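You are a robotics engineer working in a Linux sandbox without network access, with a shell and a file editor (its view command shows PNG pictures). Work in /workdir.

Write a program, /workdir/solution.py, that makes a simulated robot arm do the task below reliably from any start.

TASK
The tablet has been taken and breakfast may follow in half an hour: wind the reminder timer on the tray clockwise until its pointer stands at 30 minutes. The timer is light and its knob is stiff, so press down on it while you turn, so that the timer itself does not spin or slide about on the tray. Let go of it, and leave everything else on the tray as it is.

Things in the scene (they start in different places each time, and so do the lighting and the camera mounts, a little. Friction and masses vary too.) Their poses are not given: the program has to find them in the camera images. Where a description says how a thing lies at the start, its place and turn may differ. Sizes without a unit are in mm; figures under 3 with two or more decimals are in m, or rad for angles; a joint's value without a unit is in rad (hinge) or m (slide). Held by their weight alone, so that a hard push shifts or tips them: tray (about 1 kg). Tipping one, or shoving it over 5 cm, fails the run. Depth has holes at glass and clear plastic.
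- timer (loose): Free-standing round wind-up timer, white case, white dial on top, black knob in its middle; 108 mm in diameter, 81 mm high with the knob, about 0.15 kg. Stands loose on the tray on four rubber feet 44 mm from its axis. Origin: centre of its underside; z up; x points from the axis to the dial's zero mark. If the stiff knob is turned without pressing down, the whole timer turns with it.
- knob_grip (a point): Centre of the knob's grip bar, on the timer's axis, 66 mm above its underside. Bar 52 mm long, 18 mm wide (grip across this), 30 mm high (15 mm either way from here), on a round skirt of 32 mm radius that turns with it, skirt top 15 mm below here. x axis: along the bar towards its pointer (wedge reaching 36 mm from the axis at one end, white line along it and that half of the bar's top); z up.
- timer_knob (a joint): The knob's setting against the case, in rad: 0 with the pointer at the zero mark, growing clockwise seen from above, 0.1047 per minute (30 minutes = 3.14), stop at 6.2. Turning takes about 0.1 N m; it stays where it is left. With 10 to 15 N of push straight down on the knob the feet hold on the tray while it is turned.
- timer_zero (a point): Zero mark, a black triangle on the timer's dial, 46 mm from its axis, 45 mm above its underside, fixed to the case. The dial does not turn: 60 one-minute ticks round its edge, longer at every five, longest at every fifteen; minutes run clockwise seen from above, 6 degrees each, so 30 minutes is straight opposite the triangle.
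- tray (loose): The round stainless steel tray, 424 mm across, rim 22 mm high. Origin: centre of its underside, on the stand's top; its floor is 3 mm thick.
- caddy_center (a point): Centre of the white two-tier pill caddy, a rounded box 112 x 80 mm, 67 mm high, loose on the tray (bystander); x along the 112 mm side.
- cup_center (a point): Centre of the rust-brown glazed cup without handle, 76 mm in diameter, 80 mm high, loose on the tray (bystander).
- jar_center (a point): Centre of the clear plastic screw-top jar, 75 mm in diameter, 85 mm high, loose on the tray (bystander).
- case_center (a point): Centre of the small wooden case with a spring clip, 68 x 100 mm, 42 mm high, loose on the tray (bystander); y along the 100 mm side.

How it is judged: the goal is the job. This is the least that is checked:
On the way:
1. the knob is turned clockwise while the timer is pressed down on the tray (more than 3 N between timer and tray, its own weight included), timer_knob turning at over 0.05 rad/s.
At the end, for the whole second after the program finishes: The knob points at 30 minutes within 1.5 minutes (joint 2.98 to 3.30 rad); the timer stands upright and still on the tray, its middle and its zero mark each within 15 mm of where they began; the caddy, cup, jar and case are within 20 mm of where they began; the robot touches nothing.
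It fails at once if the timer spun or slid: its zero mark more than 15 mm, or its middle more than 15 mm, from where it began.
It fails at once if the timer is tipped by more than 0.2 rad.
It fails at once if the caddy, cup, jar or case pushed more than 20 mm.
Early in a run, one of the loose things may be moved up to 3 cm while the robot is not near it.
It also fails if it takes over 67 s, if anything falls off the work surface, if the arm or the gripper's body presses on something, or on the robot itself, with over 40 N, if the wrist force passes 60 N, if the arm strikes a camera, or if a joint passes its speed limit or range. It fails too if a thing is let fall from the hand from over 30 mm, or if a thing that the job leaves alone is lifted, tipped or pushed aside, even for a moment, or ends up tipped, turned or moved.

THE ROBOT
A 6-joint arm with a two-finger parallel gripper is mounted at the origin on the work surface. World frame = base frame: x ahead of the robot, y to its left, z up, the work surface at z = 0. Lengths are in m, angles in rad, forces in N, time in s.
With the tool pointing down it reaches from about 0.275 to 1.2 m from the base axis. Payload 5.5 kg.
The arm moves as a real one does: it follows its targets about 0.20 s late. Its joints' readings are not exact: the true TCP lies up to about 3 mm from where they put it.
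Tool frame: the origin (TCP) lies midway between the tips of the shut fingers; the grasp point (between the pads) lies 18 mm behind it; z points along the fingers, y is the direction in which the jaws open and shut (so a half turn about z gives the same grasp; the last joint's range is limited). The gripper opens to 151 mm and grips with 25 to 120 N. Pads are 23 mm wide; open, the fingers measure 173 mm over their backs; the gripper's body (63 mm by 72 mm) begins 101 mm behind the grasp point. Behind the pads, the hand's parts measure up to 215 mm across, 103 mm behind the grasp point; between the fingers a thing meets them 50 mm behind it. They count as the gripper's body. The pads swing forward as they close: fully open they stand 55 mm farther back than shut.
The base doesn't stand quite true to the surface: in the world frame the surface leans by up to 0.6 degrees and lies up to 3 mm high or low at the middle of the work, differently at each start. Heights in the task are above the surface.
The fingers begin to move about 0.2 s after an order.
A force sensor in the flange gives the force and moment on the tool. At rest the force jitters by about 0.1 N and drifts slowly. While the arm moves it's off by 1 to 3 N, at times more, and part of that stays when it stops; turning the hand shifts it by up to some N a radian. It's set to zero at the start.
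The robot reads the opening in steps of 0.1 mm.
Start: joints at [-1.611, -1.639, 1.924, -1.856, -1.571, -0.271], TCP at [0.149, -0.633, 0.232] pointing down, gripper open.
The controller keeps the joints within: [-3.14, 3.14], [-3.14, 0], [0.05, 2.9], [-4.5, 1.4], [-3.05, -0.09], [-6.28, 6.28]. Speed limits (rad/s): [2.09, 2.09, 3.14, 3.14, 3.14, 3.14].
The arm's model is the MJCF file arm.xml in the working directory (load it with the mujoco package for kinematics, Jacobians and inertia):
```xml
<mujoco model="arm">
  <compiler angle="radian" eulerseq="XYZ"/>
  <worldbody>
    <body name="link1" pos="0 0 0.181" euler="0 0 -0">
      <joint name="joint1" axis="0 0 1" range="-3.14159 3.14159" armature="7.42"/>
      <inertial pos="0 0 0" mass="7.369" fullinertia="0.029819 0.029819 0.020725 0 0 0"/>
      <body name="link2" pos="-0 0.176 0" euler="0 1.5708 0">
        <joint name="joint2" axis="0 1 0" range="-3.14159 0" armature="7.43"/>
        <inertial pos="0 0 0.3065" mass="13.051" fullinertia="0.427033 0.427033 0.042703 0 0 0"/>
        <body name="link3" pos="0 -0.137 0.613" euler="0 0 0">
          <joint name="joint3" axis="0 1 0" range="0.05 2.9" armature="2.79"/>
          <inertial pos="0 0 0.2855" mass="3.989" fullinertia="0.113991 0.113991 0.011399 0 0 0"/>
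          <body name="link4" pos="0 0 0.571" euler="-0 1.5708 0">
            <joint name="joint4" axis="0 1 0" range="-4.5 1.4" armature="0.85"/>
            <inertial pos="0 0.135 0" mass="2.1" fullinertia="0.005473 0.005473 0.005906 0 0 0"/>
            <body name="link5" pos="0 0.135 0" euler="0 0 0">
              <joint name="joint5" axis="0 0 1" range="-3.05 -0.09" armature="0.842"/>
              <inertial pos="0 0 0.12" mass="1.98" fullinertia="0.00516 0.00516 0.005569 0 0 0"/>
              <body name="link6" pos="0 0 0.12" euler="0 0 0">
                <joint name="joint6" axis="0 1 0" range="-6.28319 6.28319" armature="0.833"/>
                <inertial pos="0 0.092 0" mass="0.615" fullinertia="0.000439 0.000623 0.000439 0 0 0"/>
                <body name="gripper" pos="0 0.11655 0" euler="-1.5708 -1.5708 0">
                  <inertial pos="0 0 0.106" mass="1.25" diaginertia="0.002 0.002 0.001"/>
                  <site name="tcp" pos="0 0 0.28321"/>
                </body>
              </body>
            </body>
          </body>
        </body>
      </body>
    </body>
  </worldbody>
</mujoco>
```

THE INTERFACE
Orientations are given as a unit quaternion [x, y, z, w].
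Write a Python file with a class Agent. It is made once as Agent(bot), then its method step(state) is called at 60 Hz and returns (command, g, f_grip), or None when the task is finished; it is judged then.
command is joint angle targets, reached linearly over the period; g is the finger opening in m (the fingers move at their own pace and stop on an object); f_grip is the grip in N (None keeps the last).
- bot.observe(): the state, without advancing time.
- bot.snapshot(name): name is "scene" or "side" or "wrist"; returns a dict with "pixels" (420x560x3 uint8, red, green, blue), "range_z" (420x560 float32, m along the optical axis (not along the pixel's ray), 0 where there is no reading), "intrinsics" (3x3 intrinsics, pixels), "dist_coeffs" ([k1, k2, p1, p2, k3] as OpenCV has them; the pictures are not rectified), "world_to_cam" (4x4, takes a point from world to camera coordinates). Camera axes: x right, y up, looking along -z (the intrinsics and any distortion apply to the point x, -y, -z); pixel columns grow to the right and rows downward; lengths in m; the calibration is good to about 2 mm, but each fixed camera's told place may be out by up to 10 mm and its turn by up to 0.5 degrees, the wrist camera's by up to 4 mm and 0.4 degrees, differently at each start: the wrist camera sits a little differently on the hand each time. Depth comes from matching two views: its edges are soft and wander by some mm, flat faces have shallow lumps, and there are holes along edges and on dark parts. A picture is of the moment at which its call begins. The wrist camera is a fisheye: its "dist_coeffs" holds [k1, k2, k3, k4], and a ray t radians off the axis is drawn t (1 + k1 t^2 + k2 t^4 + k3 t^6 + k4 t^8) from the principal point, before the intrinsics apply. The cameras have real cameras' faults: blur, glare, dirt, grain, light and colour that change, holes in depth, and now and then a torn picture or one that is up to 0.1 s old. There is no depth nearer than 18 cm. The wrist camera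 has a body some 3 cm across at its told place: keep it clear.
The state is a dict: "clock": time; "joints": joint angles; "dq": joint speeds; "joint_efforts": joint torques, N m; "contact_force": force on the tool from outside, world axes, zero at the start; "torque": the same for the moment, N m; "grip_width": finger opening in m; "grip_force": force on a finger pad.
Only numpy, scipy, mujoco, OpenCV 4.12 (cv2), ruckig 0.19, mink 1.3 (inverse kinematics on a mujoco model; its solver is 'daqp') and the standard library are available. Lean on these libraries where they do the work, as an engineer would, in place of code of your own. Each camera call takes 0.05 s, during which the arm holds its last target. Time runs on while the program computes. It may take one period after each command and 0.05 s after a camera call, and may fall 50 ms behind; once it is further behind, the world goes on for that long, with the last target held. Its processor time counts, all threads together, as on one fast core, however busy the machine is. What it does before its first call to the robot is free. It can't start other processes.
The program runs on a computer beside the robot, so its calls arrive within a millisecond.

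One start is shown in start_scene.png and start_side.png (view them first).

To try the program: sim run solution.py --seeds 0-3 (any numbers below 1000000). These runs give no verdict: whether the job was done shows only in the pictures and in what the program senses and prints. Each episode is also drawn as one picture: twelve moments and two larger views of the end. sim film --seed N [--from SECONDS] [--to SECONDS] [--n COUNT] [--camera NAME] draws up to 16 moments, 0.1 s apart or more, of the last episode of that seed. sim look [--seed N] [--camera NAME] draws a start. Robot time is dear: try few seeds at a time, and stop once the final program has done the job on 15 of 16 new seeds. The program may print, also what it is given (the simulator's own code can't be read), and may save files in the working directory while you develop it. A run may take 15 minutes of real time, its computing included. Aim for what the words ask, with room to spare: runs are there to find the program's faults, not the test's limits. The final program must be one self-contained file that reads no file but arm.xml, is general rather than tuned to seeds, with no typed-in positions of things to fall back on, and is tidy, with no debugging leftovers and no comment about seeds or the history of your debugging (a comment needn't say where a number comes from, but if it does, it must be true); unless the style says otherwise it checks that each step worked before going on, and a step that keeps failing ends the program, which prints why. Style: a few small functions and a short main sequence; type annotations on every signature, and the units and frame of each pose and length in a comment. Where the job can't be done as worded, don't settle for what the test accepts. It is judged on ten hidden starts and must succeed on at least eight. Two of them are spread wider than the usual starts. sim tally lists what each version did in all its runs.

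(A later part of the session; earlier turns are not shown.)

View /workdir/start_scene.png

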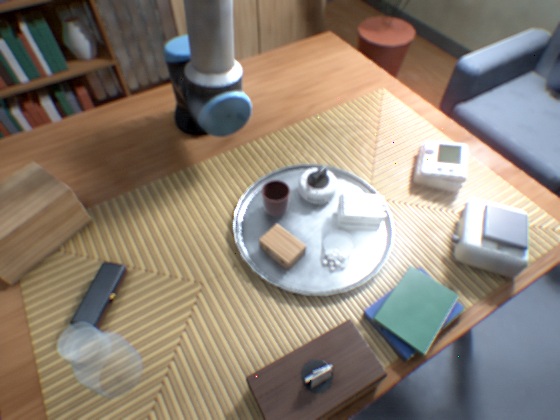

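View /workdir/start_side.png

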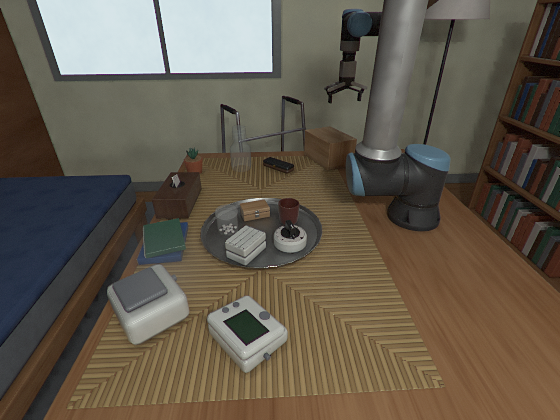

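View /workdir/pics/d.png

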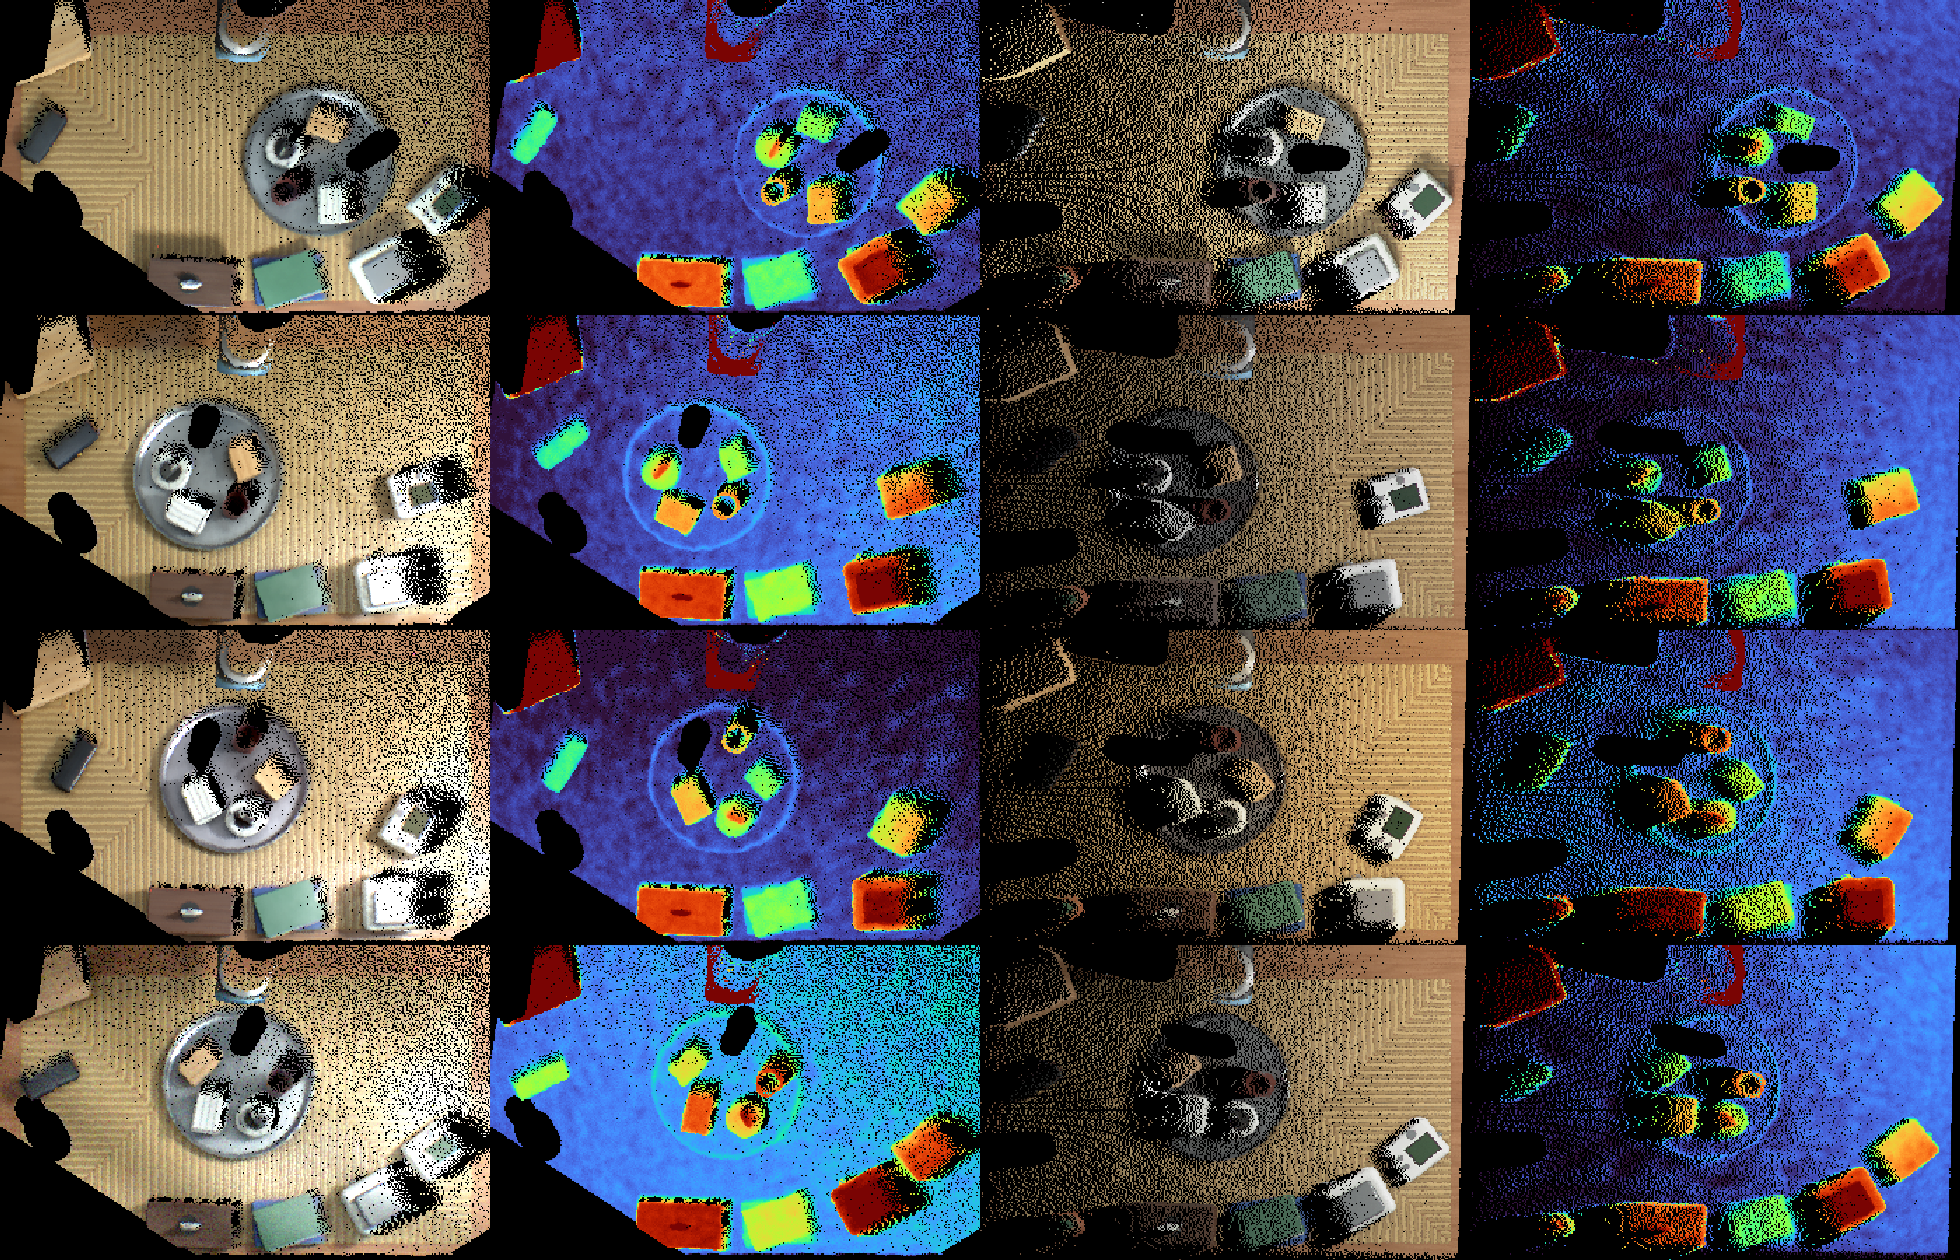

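```bash
cd /workdir; cat > dev/base.py <<'E'
from __future__ import annotations

from collections.abc import Generator
from typing import Any

import cv2
import mink
import mujoco
import numpy as np
import ruckig
from scipy.spatial.transform import Rotation

Array = np.ndarray
Shot = dict[str, Any]
DT = 1 / 60
CELL = 0.005
MAP_ORIGIN = np.array([0.0, -0.8])
MAP_SHAPE = (240, 320)
TRAY_RIM_R = 0.208
DIAL_Z = 0.048

def cloud(shot: Shot, fisheye: bool = False) -> tuple[Array, Array]:
    rows, cols = np.nonzero(shot["range_z"] > 0)
    pixels = np.c_[cols, rows].astype(float)[:, None]
    lens = cv2.fisheye if fisheye else cv2
    rays = lens.undistortPoints(pixels, shot["intrinsics"], np.asarray(shot["dist_coeffs"], float))[:, 0]
    local = np.c_[rays[:, 0], -rays[:, 1], -np.ones(len(rays))] * shot["range_z"][rows, cols, None]
    to_world = np.linalg.inv(shot["world_to_cam"])
    return local @ to_world[:3, :3].T + to_world[:3, 3], shot["pixels"][rows, cols].min(axis=1)

def surface_plane(points: Array) -> Array:
    points = points[np.abs(points[:, 2]) < 0.03][::7]
    design = np.c_[points[:, :2], np.ones(len(points))]
    plane = np.array([0.0, 0.0, np.median(points[:, 2])])
    for band in (0.015, 0.008, 0.005, 0.004):
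        near = np.abs(design @ plane - points[:, 2]) < band
        plane = np.linalg.lstsq(design[near], points[near, 2], rcond=None)[0]
    return plane

def top_view(shots):
    height, white = np.full(MAP_SHAPE, np.nan), np.full(MAP_SHAPE, np.nan)
    parts = []
    for shot in shots:
        points, shade = cloud(shot)
        cells = np.floor((points[:, :2] - MAP_ORIGIN) / CELL).astype(int)
        keep = np.all((cells >= 0) & (cells < MAP_SHAPE), axis=1) & (np.abs(points[:, 2] - 0.05) < 0.09)
        points, shade, cells = points[keep], shade[keep], cells[keep]
        above = points[:, 2] - np.c_[points[:, :2], np.ones(len(points))] @ surface_plane(points)
        order = np.argsort(above)
        height[tuple(cells[order].T)] = above[order]
        white[tuple(cells[order].T)] = shade[order]
    return height, white

def ring_mean(values, seen, inner, outer):
    n = int(outer / CELL) + 1
    radius = np.hypot(*np.mgrid[-n:n + 1, -n:n + 1]) * CELL
    kernel = ((radius >= inner) & (radius <= outer)).astype(float)
    total, count = (cv2.filter2D(np.where(seen, v, 0.0), -1, kernel, borderType=cv2.BORDER_CONSTANT) for v in (values, 1.0))
    return total / np.maximum(count, 0.3 * kernel.sum())

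def scores(shot):
    height, white = top_view([shot])
    seen = np.isfinite(height)
    low = height < 0.025
    rim = ring_mean(height, low, 0.202, 0.214) - np.maximum(ring_mean(height, low, 0.180, 0.192), ring_mean(height, low, 0.224, 0.236))
    dial = ring_mean(np.abs(height - DIAL_Z) < 0.013, seen, 0.036, 0.048)
    knob = ring_mean(height > DIAL_Z - 0.005, seen, 0.0, 0.026)
    free = ring_mean(height < 0.03, seen, 0.064, 0.076)
    light, dark = ring_mean(white, seen, 0.038, 0.052), ring_mean(white, seen, 0.0, 0.026)
    return rim, dial * knob * free * np.clip((light - dark) / (light + 10), 0, 1)

def peak(score):
    return MAP_ORIGIN + (np.array(np.unravel_index(np.argmax(score), score.shape)) + 0.5) * CELL

class Arm:
    def __init__(self, bot):
        self.bot = bot
        self.model = mujoco.MjModel.from_xml_path("arm.xml")
        self.config = mink.Configuration(self.model)
        self.task = mink.FrameTask("tcp", "site", position_cost=1.0, orientation_cost=1.0)
        self.gap, self.grip = 0.151, 40.0
    def start(self, state):
        self.state = state
        self.config.update(state["joints"])
        tcp = self.config.get_transform_frame_to_world("tcp", "site").as_matrix()
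        self.pose = np.r_[tcp[:3, 3], np.arctan2(tcp[1, 0], tcp[0, 0])]
    def send(self, pose):
        self.pose = np.array(pose, float)
        turn = mink.SO3.from_z_radians(pose[3]) @ mink.SO3.from_x_radians(np.pi)
        self.task.set_target(mink.SE3.from_rotation_and_translation(turn, self.pose[:3]))
        for _ in range(2):
            self.config.integrate_inplace(mink.solve_ik(self.config, [self.task], DT, "daqp", damping=1e-9), DT)
        yield self.config.q, self.gap, self.grip
    def hold(self, seconds):
        for _ in range(round(seconds / DT)):
            yield from self.send(self.pose)
    def move(self, goal, speed=0.35, spin=1.5):
        plan = ruckig.InputParameter(4)
        plan.current_position, plan.target_position = list(self.pose), list(goal)
        limits = np.array([speed] * 3 + [spin])
        plan.max_velocity, plan.max_acceleration, plan.max_jerk = list(limits), list(2.5 * limits), list(12 * limits)
        plan.synchronization = ruckig.Synchronization.Phase
        path = ruckig.Trajectory(4)
        ruckig.Ruckig(4).calculate(plan, path)
        for t in np.arange(DT, path.duration + DT, DT):
            yield from self.send(path.at_time(min(t, path.duration))[0])
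E
cat > dev/v2.py <<'E'
import sys; sys.path.insert(0,'dev')
from base import *
import pickle,time
rows=[]
for k in range(4):
    D=pickle.load(open(f'data/p0_{k}.pkl','rb'))
    row=[]
    for n in ('scene','side'):
        t=time.time(); rim,tm=scores(D[n]); 
        p=peak(tm); g=np.stack(np.indices(MAP_SHAPE),-1)*CELL+MAP_ORIGIN
        far=np.linalg.norm(g-p,axis=-1)>.05
        pr=peak(rim); farr=np.linalg.norm(g-pr,axis=-1)>.05
        print(k,n,pr,rim.max().round(4),rim[farr].max().round(4),p,tm.max().round(3),tm[far].max().round(3),time.time()-t)
E
python dev/v2.py
```

```text
0 scene [0.5625 0.2075] 0.0068 0.0045 [0.5225 0.1125] 0.629 0.128 0.5840530395507812
0 side [0.5625 0.1925] 0.0069 0.0035 [0.5175 0.1075] 0.569 0.11 0.3934168815612793
1 scene [ 0.5625 -0.1075] 0.0079 0.0042 [ 0.5475 -0.2125] 0.513 0.153 0.509960412979126
1 side [1.0475 0.1325] 0.0051 0.0038 [ 0.5575 -0.2125] 0.586 0.128 0.4354569911956787
2 scene [ 0.5225 -0.0325] 0.0079 0.0049 [ 0.6375 -0.0025] 0.581 0.269 0.41037631034851074
2 side [ 0.5325 -0.0425] 0.0057 0.0045 [0.6325 0.0075] 0.567 0.13 0.4606947898864746
3 scene [ 0.4975 -0.0225] 0.008 0.0049 [0.5975 0.0225] 0.562 0.173 0.3862617015838623
3 side [ 0.5025 -0.0275] 0.0051 0.0041 [0.5975 0.0375] 0.634 0.104 0.39932870864868164
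```

```bash
cd /workdir; cp dev/base.py dev/probe1.py; cat >> dev/probe1.py <<'E'
import pickle, os
class Agent:
    def __init__(s, bot):
        s.bot=bot; s.arm=Arm(bot); s.gen=None; s.log=[]; s.shots=[]
    def snap(s):
        yield from s.arm.hold(0.6)
        s.shots.append((s.bot.snapshot('wrist'), s.arm.pose.copy(), s.arm.state))
    def main(s):
        a=s.arm
        fixed=[s.bot.snapshot(n) for n in ('scene','side')]
        p=peak(sum(scores(f)[1] for f in fixed)); print(p)
        yield from a.move(np.r_[a.pose[:2],0.38,a.pose[3]])
        yaw=a.pose[3]+np.pi/2
        yield from a.move(np.r_[p,0.38,yaw],speed=.45)
        yield from a.move(np.r_[p,0.125,yaw])
        yield from s.snap()
        for k in (1,2):
            yield from a.move(np.r_[p,0.125,yaw-k*np.pi/2],spin=1.0)
            yield from s.snap()
        a.gap=0.045
        yield from a.hold(1.0)
        yield from s.snap()
        pickle.dump(dict(fixed=fixed,shots=s.shots,log=s.log,p=p),open(f'data/p1_{int(p[0]*1000)}_{int(p[1]*1000)}.pkl','wb'))
    def step(s, st):
        if s.gen is None:
            s.arm.start(st); s.gen=s.main()
        s.arm.state=st; s.log.append((st,s.arm.pose.copy()))
        return next(s.gen,None)
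E
sim run dev/probe1.py --seeds 4-6; ls data pics
```

```text
seed 4: ran (14.36 s, 0.82 s of it while the program computed)
  peaks (forces smoothed over 0.04 s; joint_speed as a share of its limit): {'wrist_N': 2.24, 'joint_speed': 0.52}
  printed:
    [ 0.4775 -0.1225]
seed 5: ran (15.1 s, 0.95 s of it while the program computed)
  peaks (forces smoothed over 0.04 s; joint_speed as a share of its limit): {'wrist_N': 2.18, 'joint_speed': 0.58}
  printed:
    [0.5775 0.1575]
seed 6: ran (14.38 s, 0.92 s of it while the program computed)
  peaks (forces smoothed over 0.04 s; joint_speed as a share of its limit): {'wrist_N': 2.46, 'joint_speed': 0.49}
  printed:
    [ 0.6275 -0.2325]
seed 4 drawn, picture: /workdir/pics/film_7_4.png
seed 5 drawn, picture: /workdir/pics/film_7_5.png
seed 6 drawn, picture: /workdir/pics/film_7_6.png
3 run
data:
p0_0.pkl
p0_1.pkl
p0_2.pkl
p0_3.pkl
p1_477_-122.pkl
p1_577_157.pkl
p1_627_-232.pkl

pics:
d.png
film_7_4.png
film_7_5.png
film_7_6.png
look_1.png
look_2.png
look_3.png
look_4.png
```

```bash
cd /workdir; cat > dev/v3.py <<'E'
import pickle,glob,numpy as np,cv2
rows=[]
for f in sorted(glob.glob('data/p1_*')):
    D=pickle.load(open(f,'rb'))
    rows.append(np.hstack([s['pixels'][...,::-1] for s,_,_ in D['shots']]))
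cv2.imwrite('pics/d.png',np.vstack(rows))
E
python dev/v3.py
```

View /workdir/pics/d.png

View /workdir/pics/film_7_4.png

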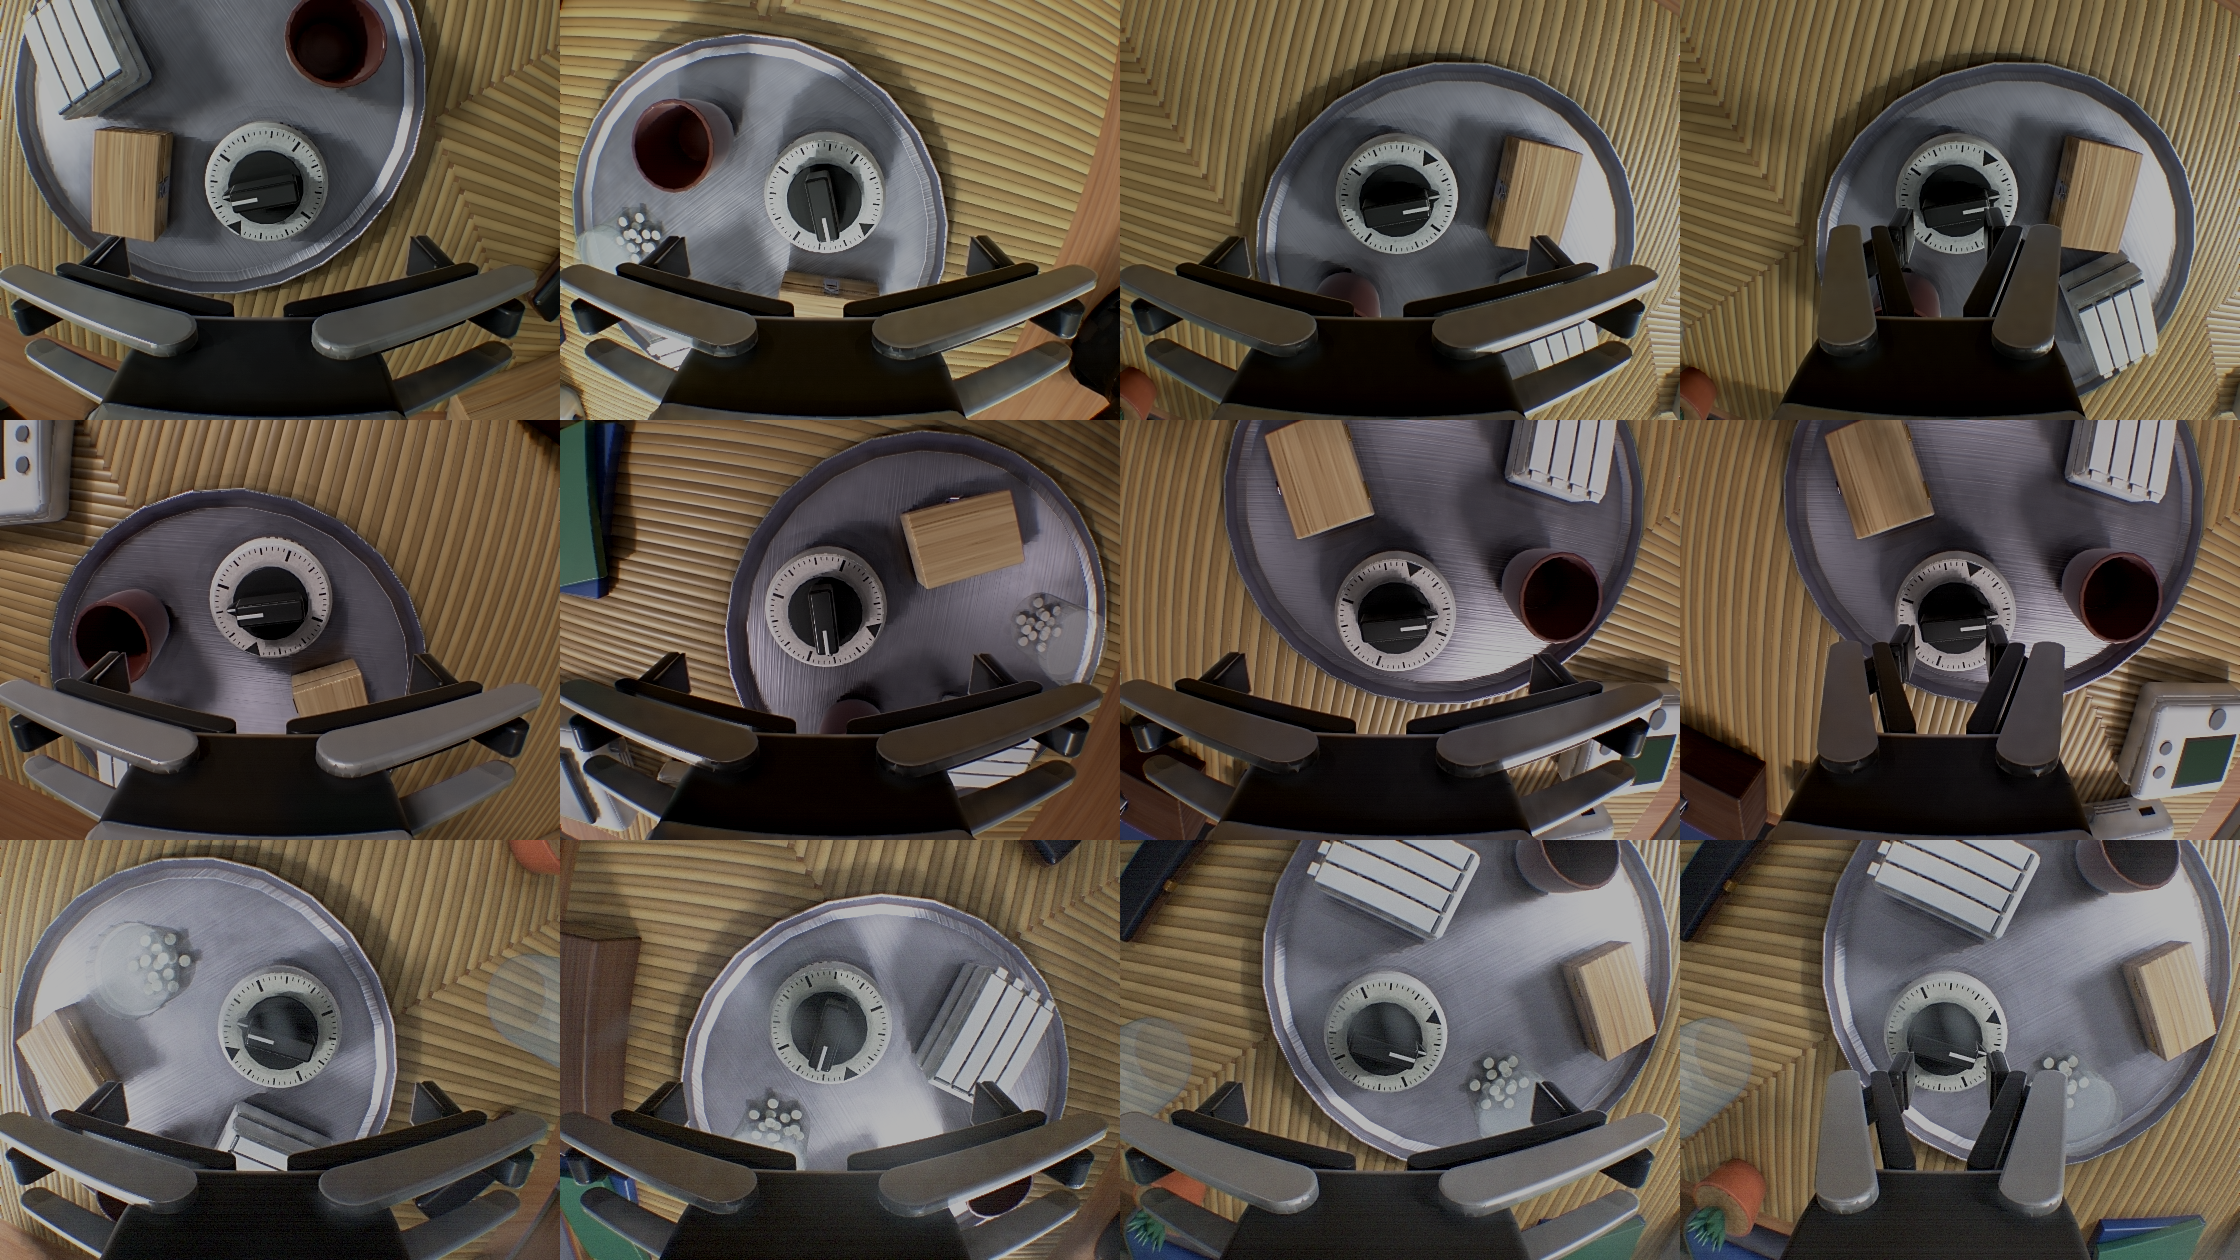

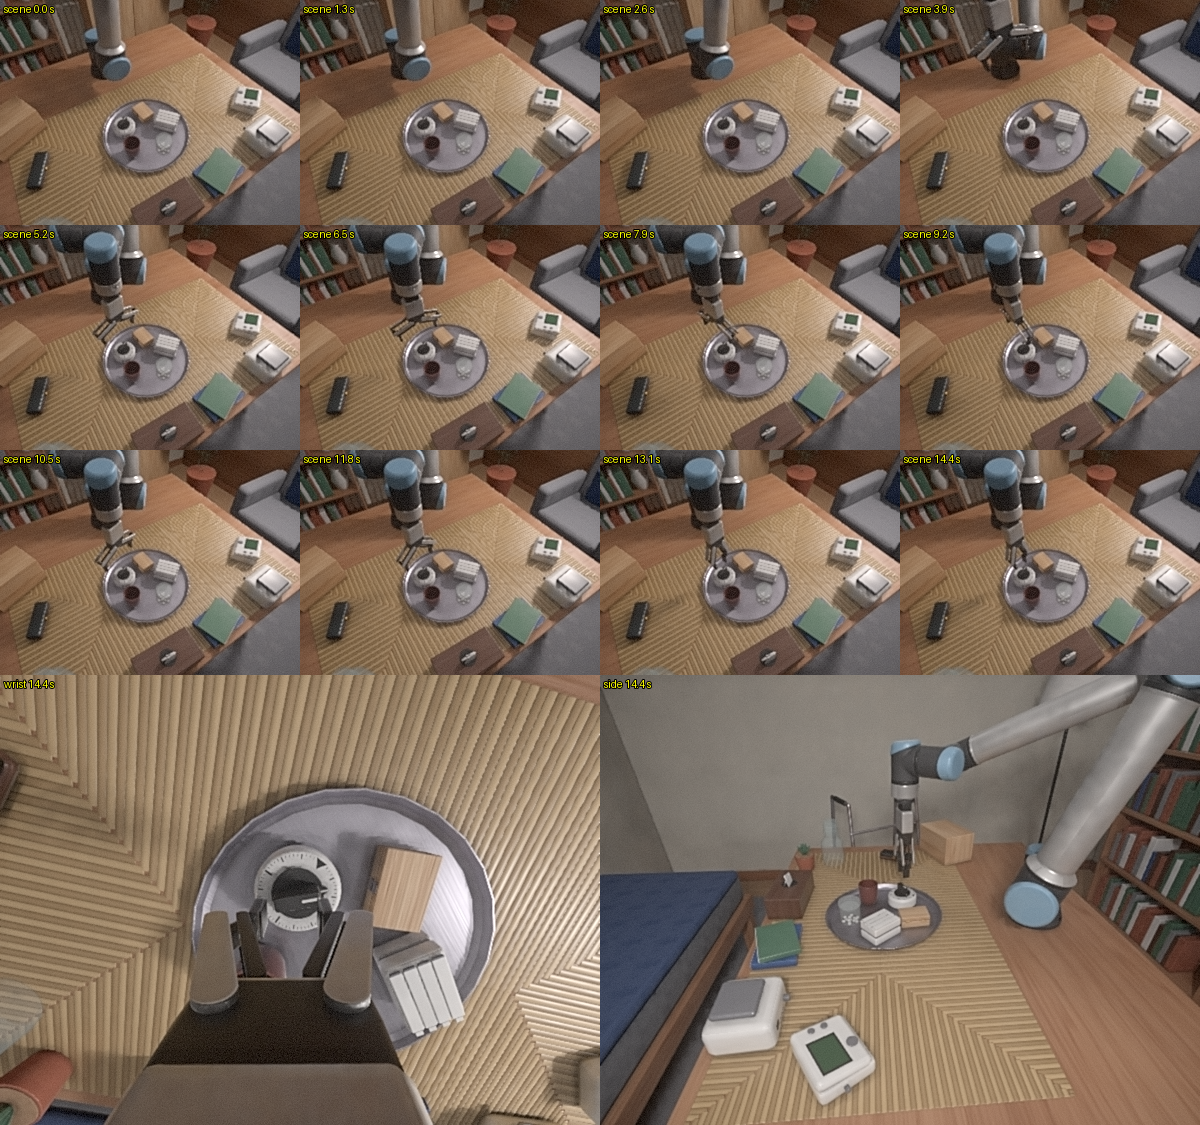

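```bash
cd /workdir; cat > dev/v4.py <<'E'
import sys; sys.path.insert(0,'dev')
from base import *
import pickle,glob
np.set_printoptions(precision=4,suppress=True,linewidth=150)
def sample(shot,pts):
    W=shot['world_to_cam']; loc=(pts.reshape(-1,3)@W[:3,:3].T+W[:3,3])*[1,-1,-1]
    uv=cv2.fisheye.distortPoints((loc[:,:2]/loc[:,2:])[:,None],shot['intrinsics'],np.asarray(shot['dist_coeffs'],float)).reshape(*pts.shape[:-1],2).astype(np.float32)
    return cv2.remap(shot['pixels'],uv,None,cv2.INTER_CUBIC)
rows=[]
for f in sorted(glob.glob('data/p1_*')):
    D=pickle.load(open(f,'rb')); row=[];row2=[]
    g=np.linspace(-.07,.07,350); X,Y=np.meshgrid(g,-g)
    for s,pose,st in D['shots'][:3]:
        P,_=cloud(s,True); r=np.linalg.norm(P[:,:2]-D['p'],axis=1)
        pl=surface_plane(P[(r<.3)])
        print(f,pl,'tray',np.median(P[(r>.065)&(r<.08),2]),'dial',np.percentile(P[(r>.038)&(r<.048),2],[25,50,75]),'top',np.percentile(P[r<.02,2],[50,75,90]),(r<.02).sum())
        row.append(sample(s,np.dstack([X+D['p'][0],Y+D['p'][1],X*0+.048]))[...,::-1])
        H=np.zeros((350,350),np.uint8); k=r<.069; 
        for q in P[k]: cv2.circle(H,(int((q[0]-D['p'][0]+.07)/.0004),int((.07-q[1]+D['p'][1])/.0004)),2,int(np.clip(q[2]/.09*255,1,255)),-1)
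        row2.append(cv2.applyColorMap(H,cv2.COLORMAP_TURBO))
    rows.append(np.hstack(row+row2))
    for st,pose in D['log'][::25]: print(round(st['clock'],2),pose,st['contact_force'],st['torque'],st['grip_width']) if f.endswith('122.pkl') or st['clock']>6 else 0
cv2.imwrite('pics/d.png',np.vstack(rows))
E
python dev/v4.py
```

View /workdir/pics/d.png

```text
data/p1_477_-122.pkl [-0.0085  0.005   0.0077] tray 0.0035122009672612087 dial [0.0473 0.048  0.0487] top [0.0833 0.0843 0.0849] 1492
data/p1_477_-122.pkl [0.0009 0.0081 0.0034] tray 0.003541489558227029 dial [0.0471 0.0478 0.0485] top [0.0832 0.0844 0.085 ] 1772
data/p1_477_-122.pkl [ 0.0071  0.0004 -0.0006] tray 0.003521001654030964 dial [0.0472 0.0478 0.0485] top [0.0825 0.0843 0.085 ] 1600
0.0 [ 0.1487 -0.6328  0.232  -1.34  ] [0. 0. 0.] [ 0.0013 -0.0024  0.0111] 0.150849
1.34 [ 0.1487 -0.6328  0.2757 -1.34  ] [ 0.8421  0.1187 -1.5511] [-0.0053  0.      0.004 ] 0.150849
1.76 [ 0.1487 -0.6328  0.3722 -1.34  ] [ 0.896  -0.7834 -0.1837] [-0.0037 -0.0022  0.0067] 0.150849
2.17 [ 0.1523 -0.6272  0.38   -1.3229] [-0.2033 -0.1112  0.3652] [-0.058   0.0368  0.0002] 0.150849
2.59 [ 0.2345 -0.4996  0.38   -0.9302] [-1.4825 -2.7563 -0.2574] [-0.2794  0.1621 -0.0072] 0.150849
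3.01 [ 0.3553 -0.3121  0.38   -0.353 ] [ 1.8398  0.1914 -0.653 ] [-0.0499 -0.0423  0.0191] 0.150849
3.42 [ 0.461  -0.1481  0.38    0.1519] [ 7.1567 -1.0039 -0.7732] [ 0.1703 -0.2696  0.0323] 0.150849
3.84 [ 0.4775 -0.1225  0.3793  0.2308] [4.1125 0.1102 0.6179] [ 0.1327 -0.1938  0.048 ] 0.150849
4.26 [ 0.4775 -0.1225  0.3051  0.2308] [ 4.1995 -0.8205  0.5097] [-0.0034 -0.1177  0.0406] 0.150849
4.67 [ 0.4775 -0.1225  0.1658  0.2308] [ 5.3152 -0.3207 -0.1835] [-0.0043 -0.1358  0.0493] 0.150849
5.09 [ 0.4775 -0.1225  0.125   0.2308] [ 3.899   0.4074 -1.0034] [-0.017  -0.1306  0.0373] 0.150849
5.51 [ 0.4775 -0.1225  0.125   0.2308] [ 4.2886 -0.4809  0.5916] [-0.0228 -0.1344  0.0448] 0.150849
5.97 [ 0.4775 -0.1225  0.125   0.2054] [ 4.4075 -0.5783  0.1727] [-0.0182 -0.1343  0.0393] 0.150849
6.39 [ 0.4775 -0.1225  0.125  -0.115 ] [ 4.0286 -1.1953  0.279 ] [-0.0274 -0.1214  0.0336] 0.150849
6.81 [ 0.4775 -0.1225  0.125  -0.5317] [ 1.8463 -0.4633 -0.4656] [-0.0171 -0.0851  0.021 ] 0.150849
7.22 [ 0.4775 -0.1225  0.125  -0.9484] [ 1.1381 -1.2304  0.1288] [-0.0112 -0.0449  0.0171] 0.150849
7.64 [ 0.4775 -0.1225  0.125  -1.2972] [0.2674 0.7373 0.7474] [ 0.0098 -0.0078 -0.0049] 0.150849
8.06 [ 0.4775 -0.1225  0.125  -1.34  ] [0.5329 0.2993 0.0936] [ 0.0173 -0.0151 -0.0165] 0.150849
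8.47 [ 0.4775 -0.1225  0.125  -1.34  ] [0.4959 0.496  0.0494] [ 0.0178 -0.0105 -0.0098] 0.150849
8.94 [ 0.4775 -0.1225  0.125  -1.4306] [ 0.3426  0.4879 -0.2703] [ 0.0173 -0.0042  0.015 ] 0.150849
9.36 [ 0.4775 -0.1225  0.125  -1.8192] [0.3657 0.8482 0.866 ] [ 0.0449  0.0097 -0.0004] 0.150849
9.78 [ 0.4775 -0.1225  0.125  -2.2358] [-0.1734  1.7789  0.8511] [ 0.0835 -0.0044  0.013 ] 0.150849
10.19 [ 0.4775 -0.1225  0.125  -2.6523] [-0.0881  3.831   0.4251] [ 0.1181 -0.0035 -0.0048] 0.150849
10.61 [ 0.4775 -0.1225  0.125  -2.9046] [0.6417 4.1649 0.3433] [ 0.1358 -0.0199  0.011 ] 0.150849
11.03 [ 0.4775 -0.1225  0.125  -2.9108] [0.861  4.377  0.2852] [ 0.1376 -0.0338  0.0078] 0.150849
11.49 [ 0.4775 -0.1225  0.125  -2.9108] [1.0332 4.1504 0.4489] [ 0.1438 -0.0388  0.0224] 0.150849
11.91 [ 0.4775 -0.1225  0.125  -2.9108] [0.8805 4.429  0.2646] [ 0.1361 -0.0324  0.0194] 0.109668
12.32 [ 0.4775 -0.1225  0.125  -2.9108] [1.0292 4.2319 0.4845] [ 0.1254 -0.0324  0.023 ] 0.045066
12.74 [ 0.4775 -0.1225  0.125  -2.9108] [1.1488 4.1604 0.2113] [ 0.1347 -0.0364  0.0138] 0.044955
data/p1_577_157.pkl [-0.0061  0.01    0.0031] tray 0.00213362981436388 dial [0.0457 0.0465 0.0474] top [0.082  0.0828 0.0834] 1037
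data/p1_577_157.pkl [-0.0039  0.0136  0.0016] tray 0.0020201370872358626 dial [0.0456 0.0463 0.0469] top [0.082  0.0829 0.0836] 1506
data/p1_577_157.pkl [-0.0022  0.0118  0.0006] tray 0.002096400842843127 dial [0.0458 0.0464 0.047 ] top [0.081  0.0827 0.0834] 1698
6.45 [0.5775 0.1575 0.125  0.2308] [-1.0941 -3.2269  0.1002] [-0.1659  0.0721  0.1219] 0.150849
6.87 [0.5775 0.1575 0.125  0.0771] [-1.4446 -2.431  -0.4806] [-0.1713  0.0981  0.1319] 0.150849
7.28 [ 0.5775  0.1575  0.125  -0.3317] [-1.6296 -2.6213  0.3818] [-0.1235  0.0909  0.0918] 0.150849
7.7 [ 0.5775  0.1575  0.125  -0.7483] [-1.0389 -1.8959  0.098 ] [-0.0732  0.071   0.053 ] 0.150849
8.12 [ 0.5775  0.1575  0.125  -1.1607] [-0.2801 -1.4632 -0.1794] [-0.0025  0.0624  0.0253] 0.150849
8.53 [ 0.5775  0.1575  0.125  -1.3395] [0.0093 0.0193 0.1759] [ 0.017  -0.0175 -0.0168] 0.150849
8.95 [ 0.5775  0.1575  0.125  -1.34  ] [-0.2233 -0.0448  0.562 ] [ 0.0004 -0.0147 -0.0136] 0.150849
9.42 [ 0.5775  0.1575  0.125  -1.3492] [ 0.4555 -0.0453  0.6773] [ 0.0198 -0.0201 -0.0029] 0.150849
9.83 [ 0.5775  0.1575  0.125  -1.6192] [-0.0297 -0.264   0.9995] [ 0.0216 -0.0267 -0.0171] 0.150849
10.25 [ 0.5775  0.1575  0.125  -2.0358] [ 1.1006 -0.7813 -0.1709] [ 0.0025 -0.0784 -0.0189] 0.150849
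10.67 [ 0.5775  0.1575  0.125  -2.4525] [ 2.2035  0.2581 -0.1239] [-0.0064 -0.1682 -0.0053] 0.150849
11.08 [ 0.5775  0.1575  0.125  -2.8333] [ 3.427  -0.493   0.6639] [-0.063  -0.1885  0.0173] 0.150849
11.5 [ 0.5775  0.1575  0.125  -2.9108] [ 2.709  -1.5776 -0.0533] [-0.1015 -0.188   0.004 ] 0.150849
11.92 [ 0.5775  0.1575  0.125  -2.9108] [ 2.7907 -1.953   0.2098] [-0.079  -0.1936  0.0441] 0.150849
12.38 [ 0.5775  0.1575  0.125  -2.9108] [ 2.8073 -1.6762  0.6398] [-0.0857 -0.1967  0.0387] 0.140859
12.8 [ 0.5775  0.1575  0.125  -2.9108] [ 3.2286 -1.5909  0.0048] [-0.0888 -0.1921  0.0304] 0.069819
13.22 [ 0.5775  0.1575  0.125  -2.9108] [ 2.723  -1.7857  0.2337] [-0.0903 -0.183   0.0302] 0.044955
13.63 [ 0.5775  0.1575  0.125  -2.9108] [ 2.6316 -1.7264 -0.0151] [-0.0784 -0.1867  0.0322] 0.044955
data/p1_627_-232.pkl [-0.0141  0.0072  0.0162] tray 0.006368981414198727 dial [0.0501 0.0508 0.0514] top [0.0862 0.0873 0.0879] 1674
data/p1_627_-232.pkl [-0.0052  0.0131  0.012 ] tray 0.006329312650959762 dial [0.0502 0.0508 0.0514] top [0.0866 0.0875 0.0882] 1592
data/p1_627_-232.pkl [-0.0023  0.0045  0.0082] tray 0.006305789360536135 dial [0.0501 0.0508 0.0513] top [0.0837 0.0873 0.0879] 2076
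6.07 [ 0.6275 -0.2325  0.125   0.1783] [-4.9403 -1.824   0.4623] [-0.0442  0.1438 -0.1262] 0.150849
6.48 [ 0.6275 -0.2325  0.125  -0.1817] [-4.3109 -0.6316 -0.2382] [-0.0393  0.1231 -0.0963] 0.150849
6.9 [ 0.6275 -0.2325  0.125  -0.5984] [-3.4083 -0.9006  0.4822] [-0.0005  0.0928 -0.0462] 0.150849
7.32 [ 0.6275 -0.2325  0.125  -1.0151] [-2.2846  1.0412  0.9458] [ 0.0162  0.0664 -0.0145] 0.150849
7.73 [ 0.6275 -0.2325  0.125  -1.3208] [-0.265  -0.1105  0.6964] [ 0.0156  0.0119 -0.0174] 0.150849
8.15 [ 0.6275 -0.2325  0.125  -1.34  ] [-0.5214 -0.0178  0.5164] [0.0139 0.0161 0.0133] 0.150849
8.62 [ 0.6275 -0.2325  0.125  -1.34  ] [0.0051 0.0828 0.4707] [0.0069 0.0188 0.0035] 0.150849
9.03 [ 0.6275 -0.2325  0.125  -1.4799] [0.0348 0.0073 0.5373] [ 0.0148  0.0064 -0.0083] 0.150849
9.45 [ 0.6275 -0.2325  0.125  -1.8859] [ 0.8344 -0.3517 -0.048 ] [-0.0151 -0.0311 -0.0083] 0.150849
9.87 [ 0.6275 -0.2325  0.125  -2.3025] [ 1.3112 -1.3256 -0.1694] [-0.0376 -0.048  -0.0344] 0.150849
10.28 [ 0.6275 -0.2325  0.125  -2.7163] [ 1.8237 -3.3746  0.5416] [-0.0662 -0.0574 -0.0542] 0.150849
10.7 [ 0.6275 -0.2325  0.125  -2.9098] [ 1.9901 -4.7032  0.4204] [-0.0964 -0.0456 -0.1002] 0.150849
11.12 [ 0.6275 -0.2325  0.125  -2.9108] [ 1.7066 -4.3436  0.2997] [-0.1197 -0.0502 -0.1206] 0.150849
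11.58 [ 0.6275 -0.2325  0.125  -2.9108] [ 1.7363 -4.7845  0.2534] [-0.1286 -0.0697 -0.1175] 0.150849
12.0 [ 0.6275 -0.2325  0.125  -2.9108] [ 1.4678 -4.6535  0.1273] [-0.1251 -0.0595 -0.1218] 0.09657
12.42 [ 0.6275 -0.2325  0.125  -2.9108] [ 1.5837 -4.603   0.338 ] [-0.1118 -0.0608 -0.1205] 0.044955
12.83 [ 0.6275 -0.2325  0.125  -2.9108] [ 1.4877 -4.5299  0.3336] [-0.1114 -0.0706 -0.1224] 0.044955
```

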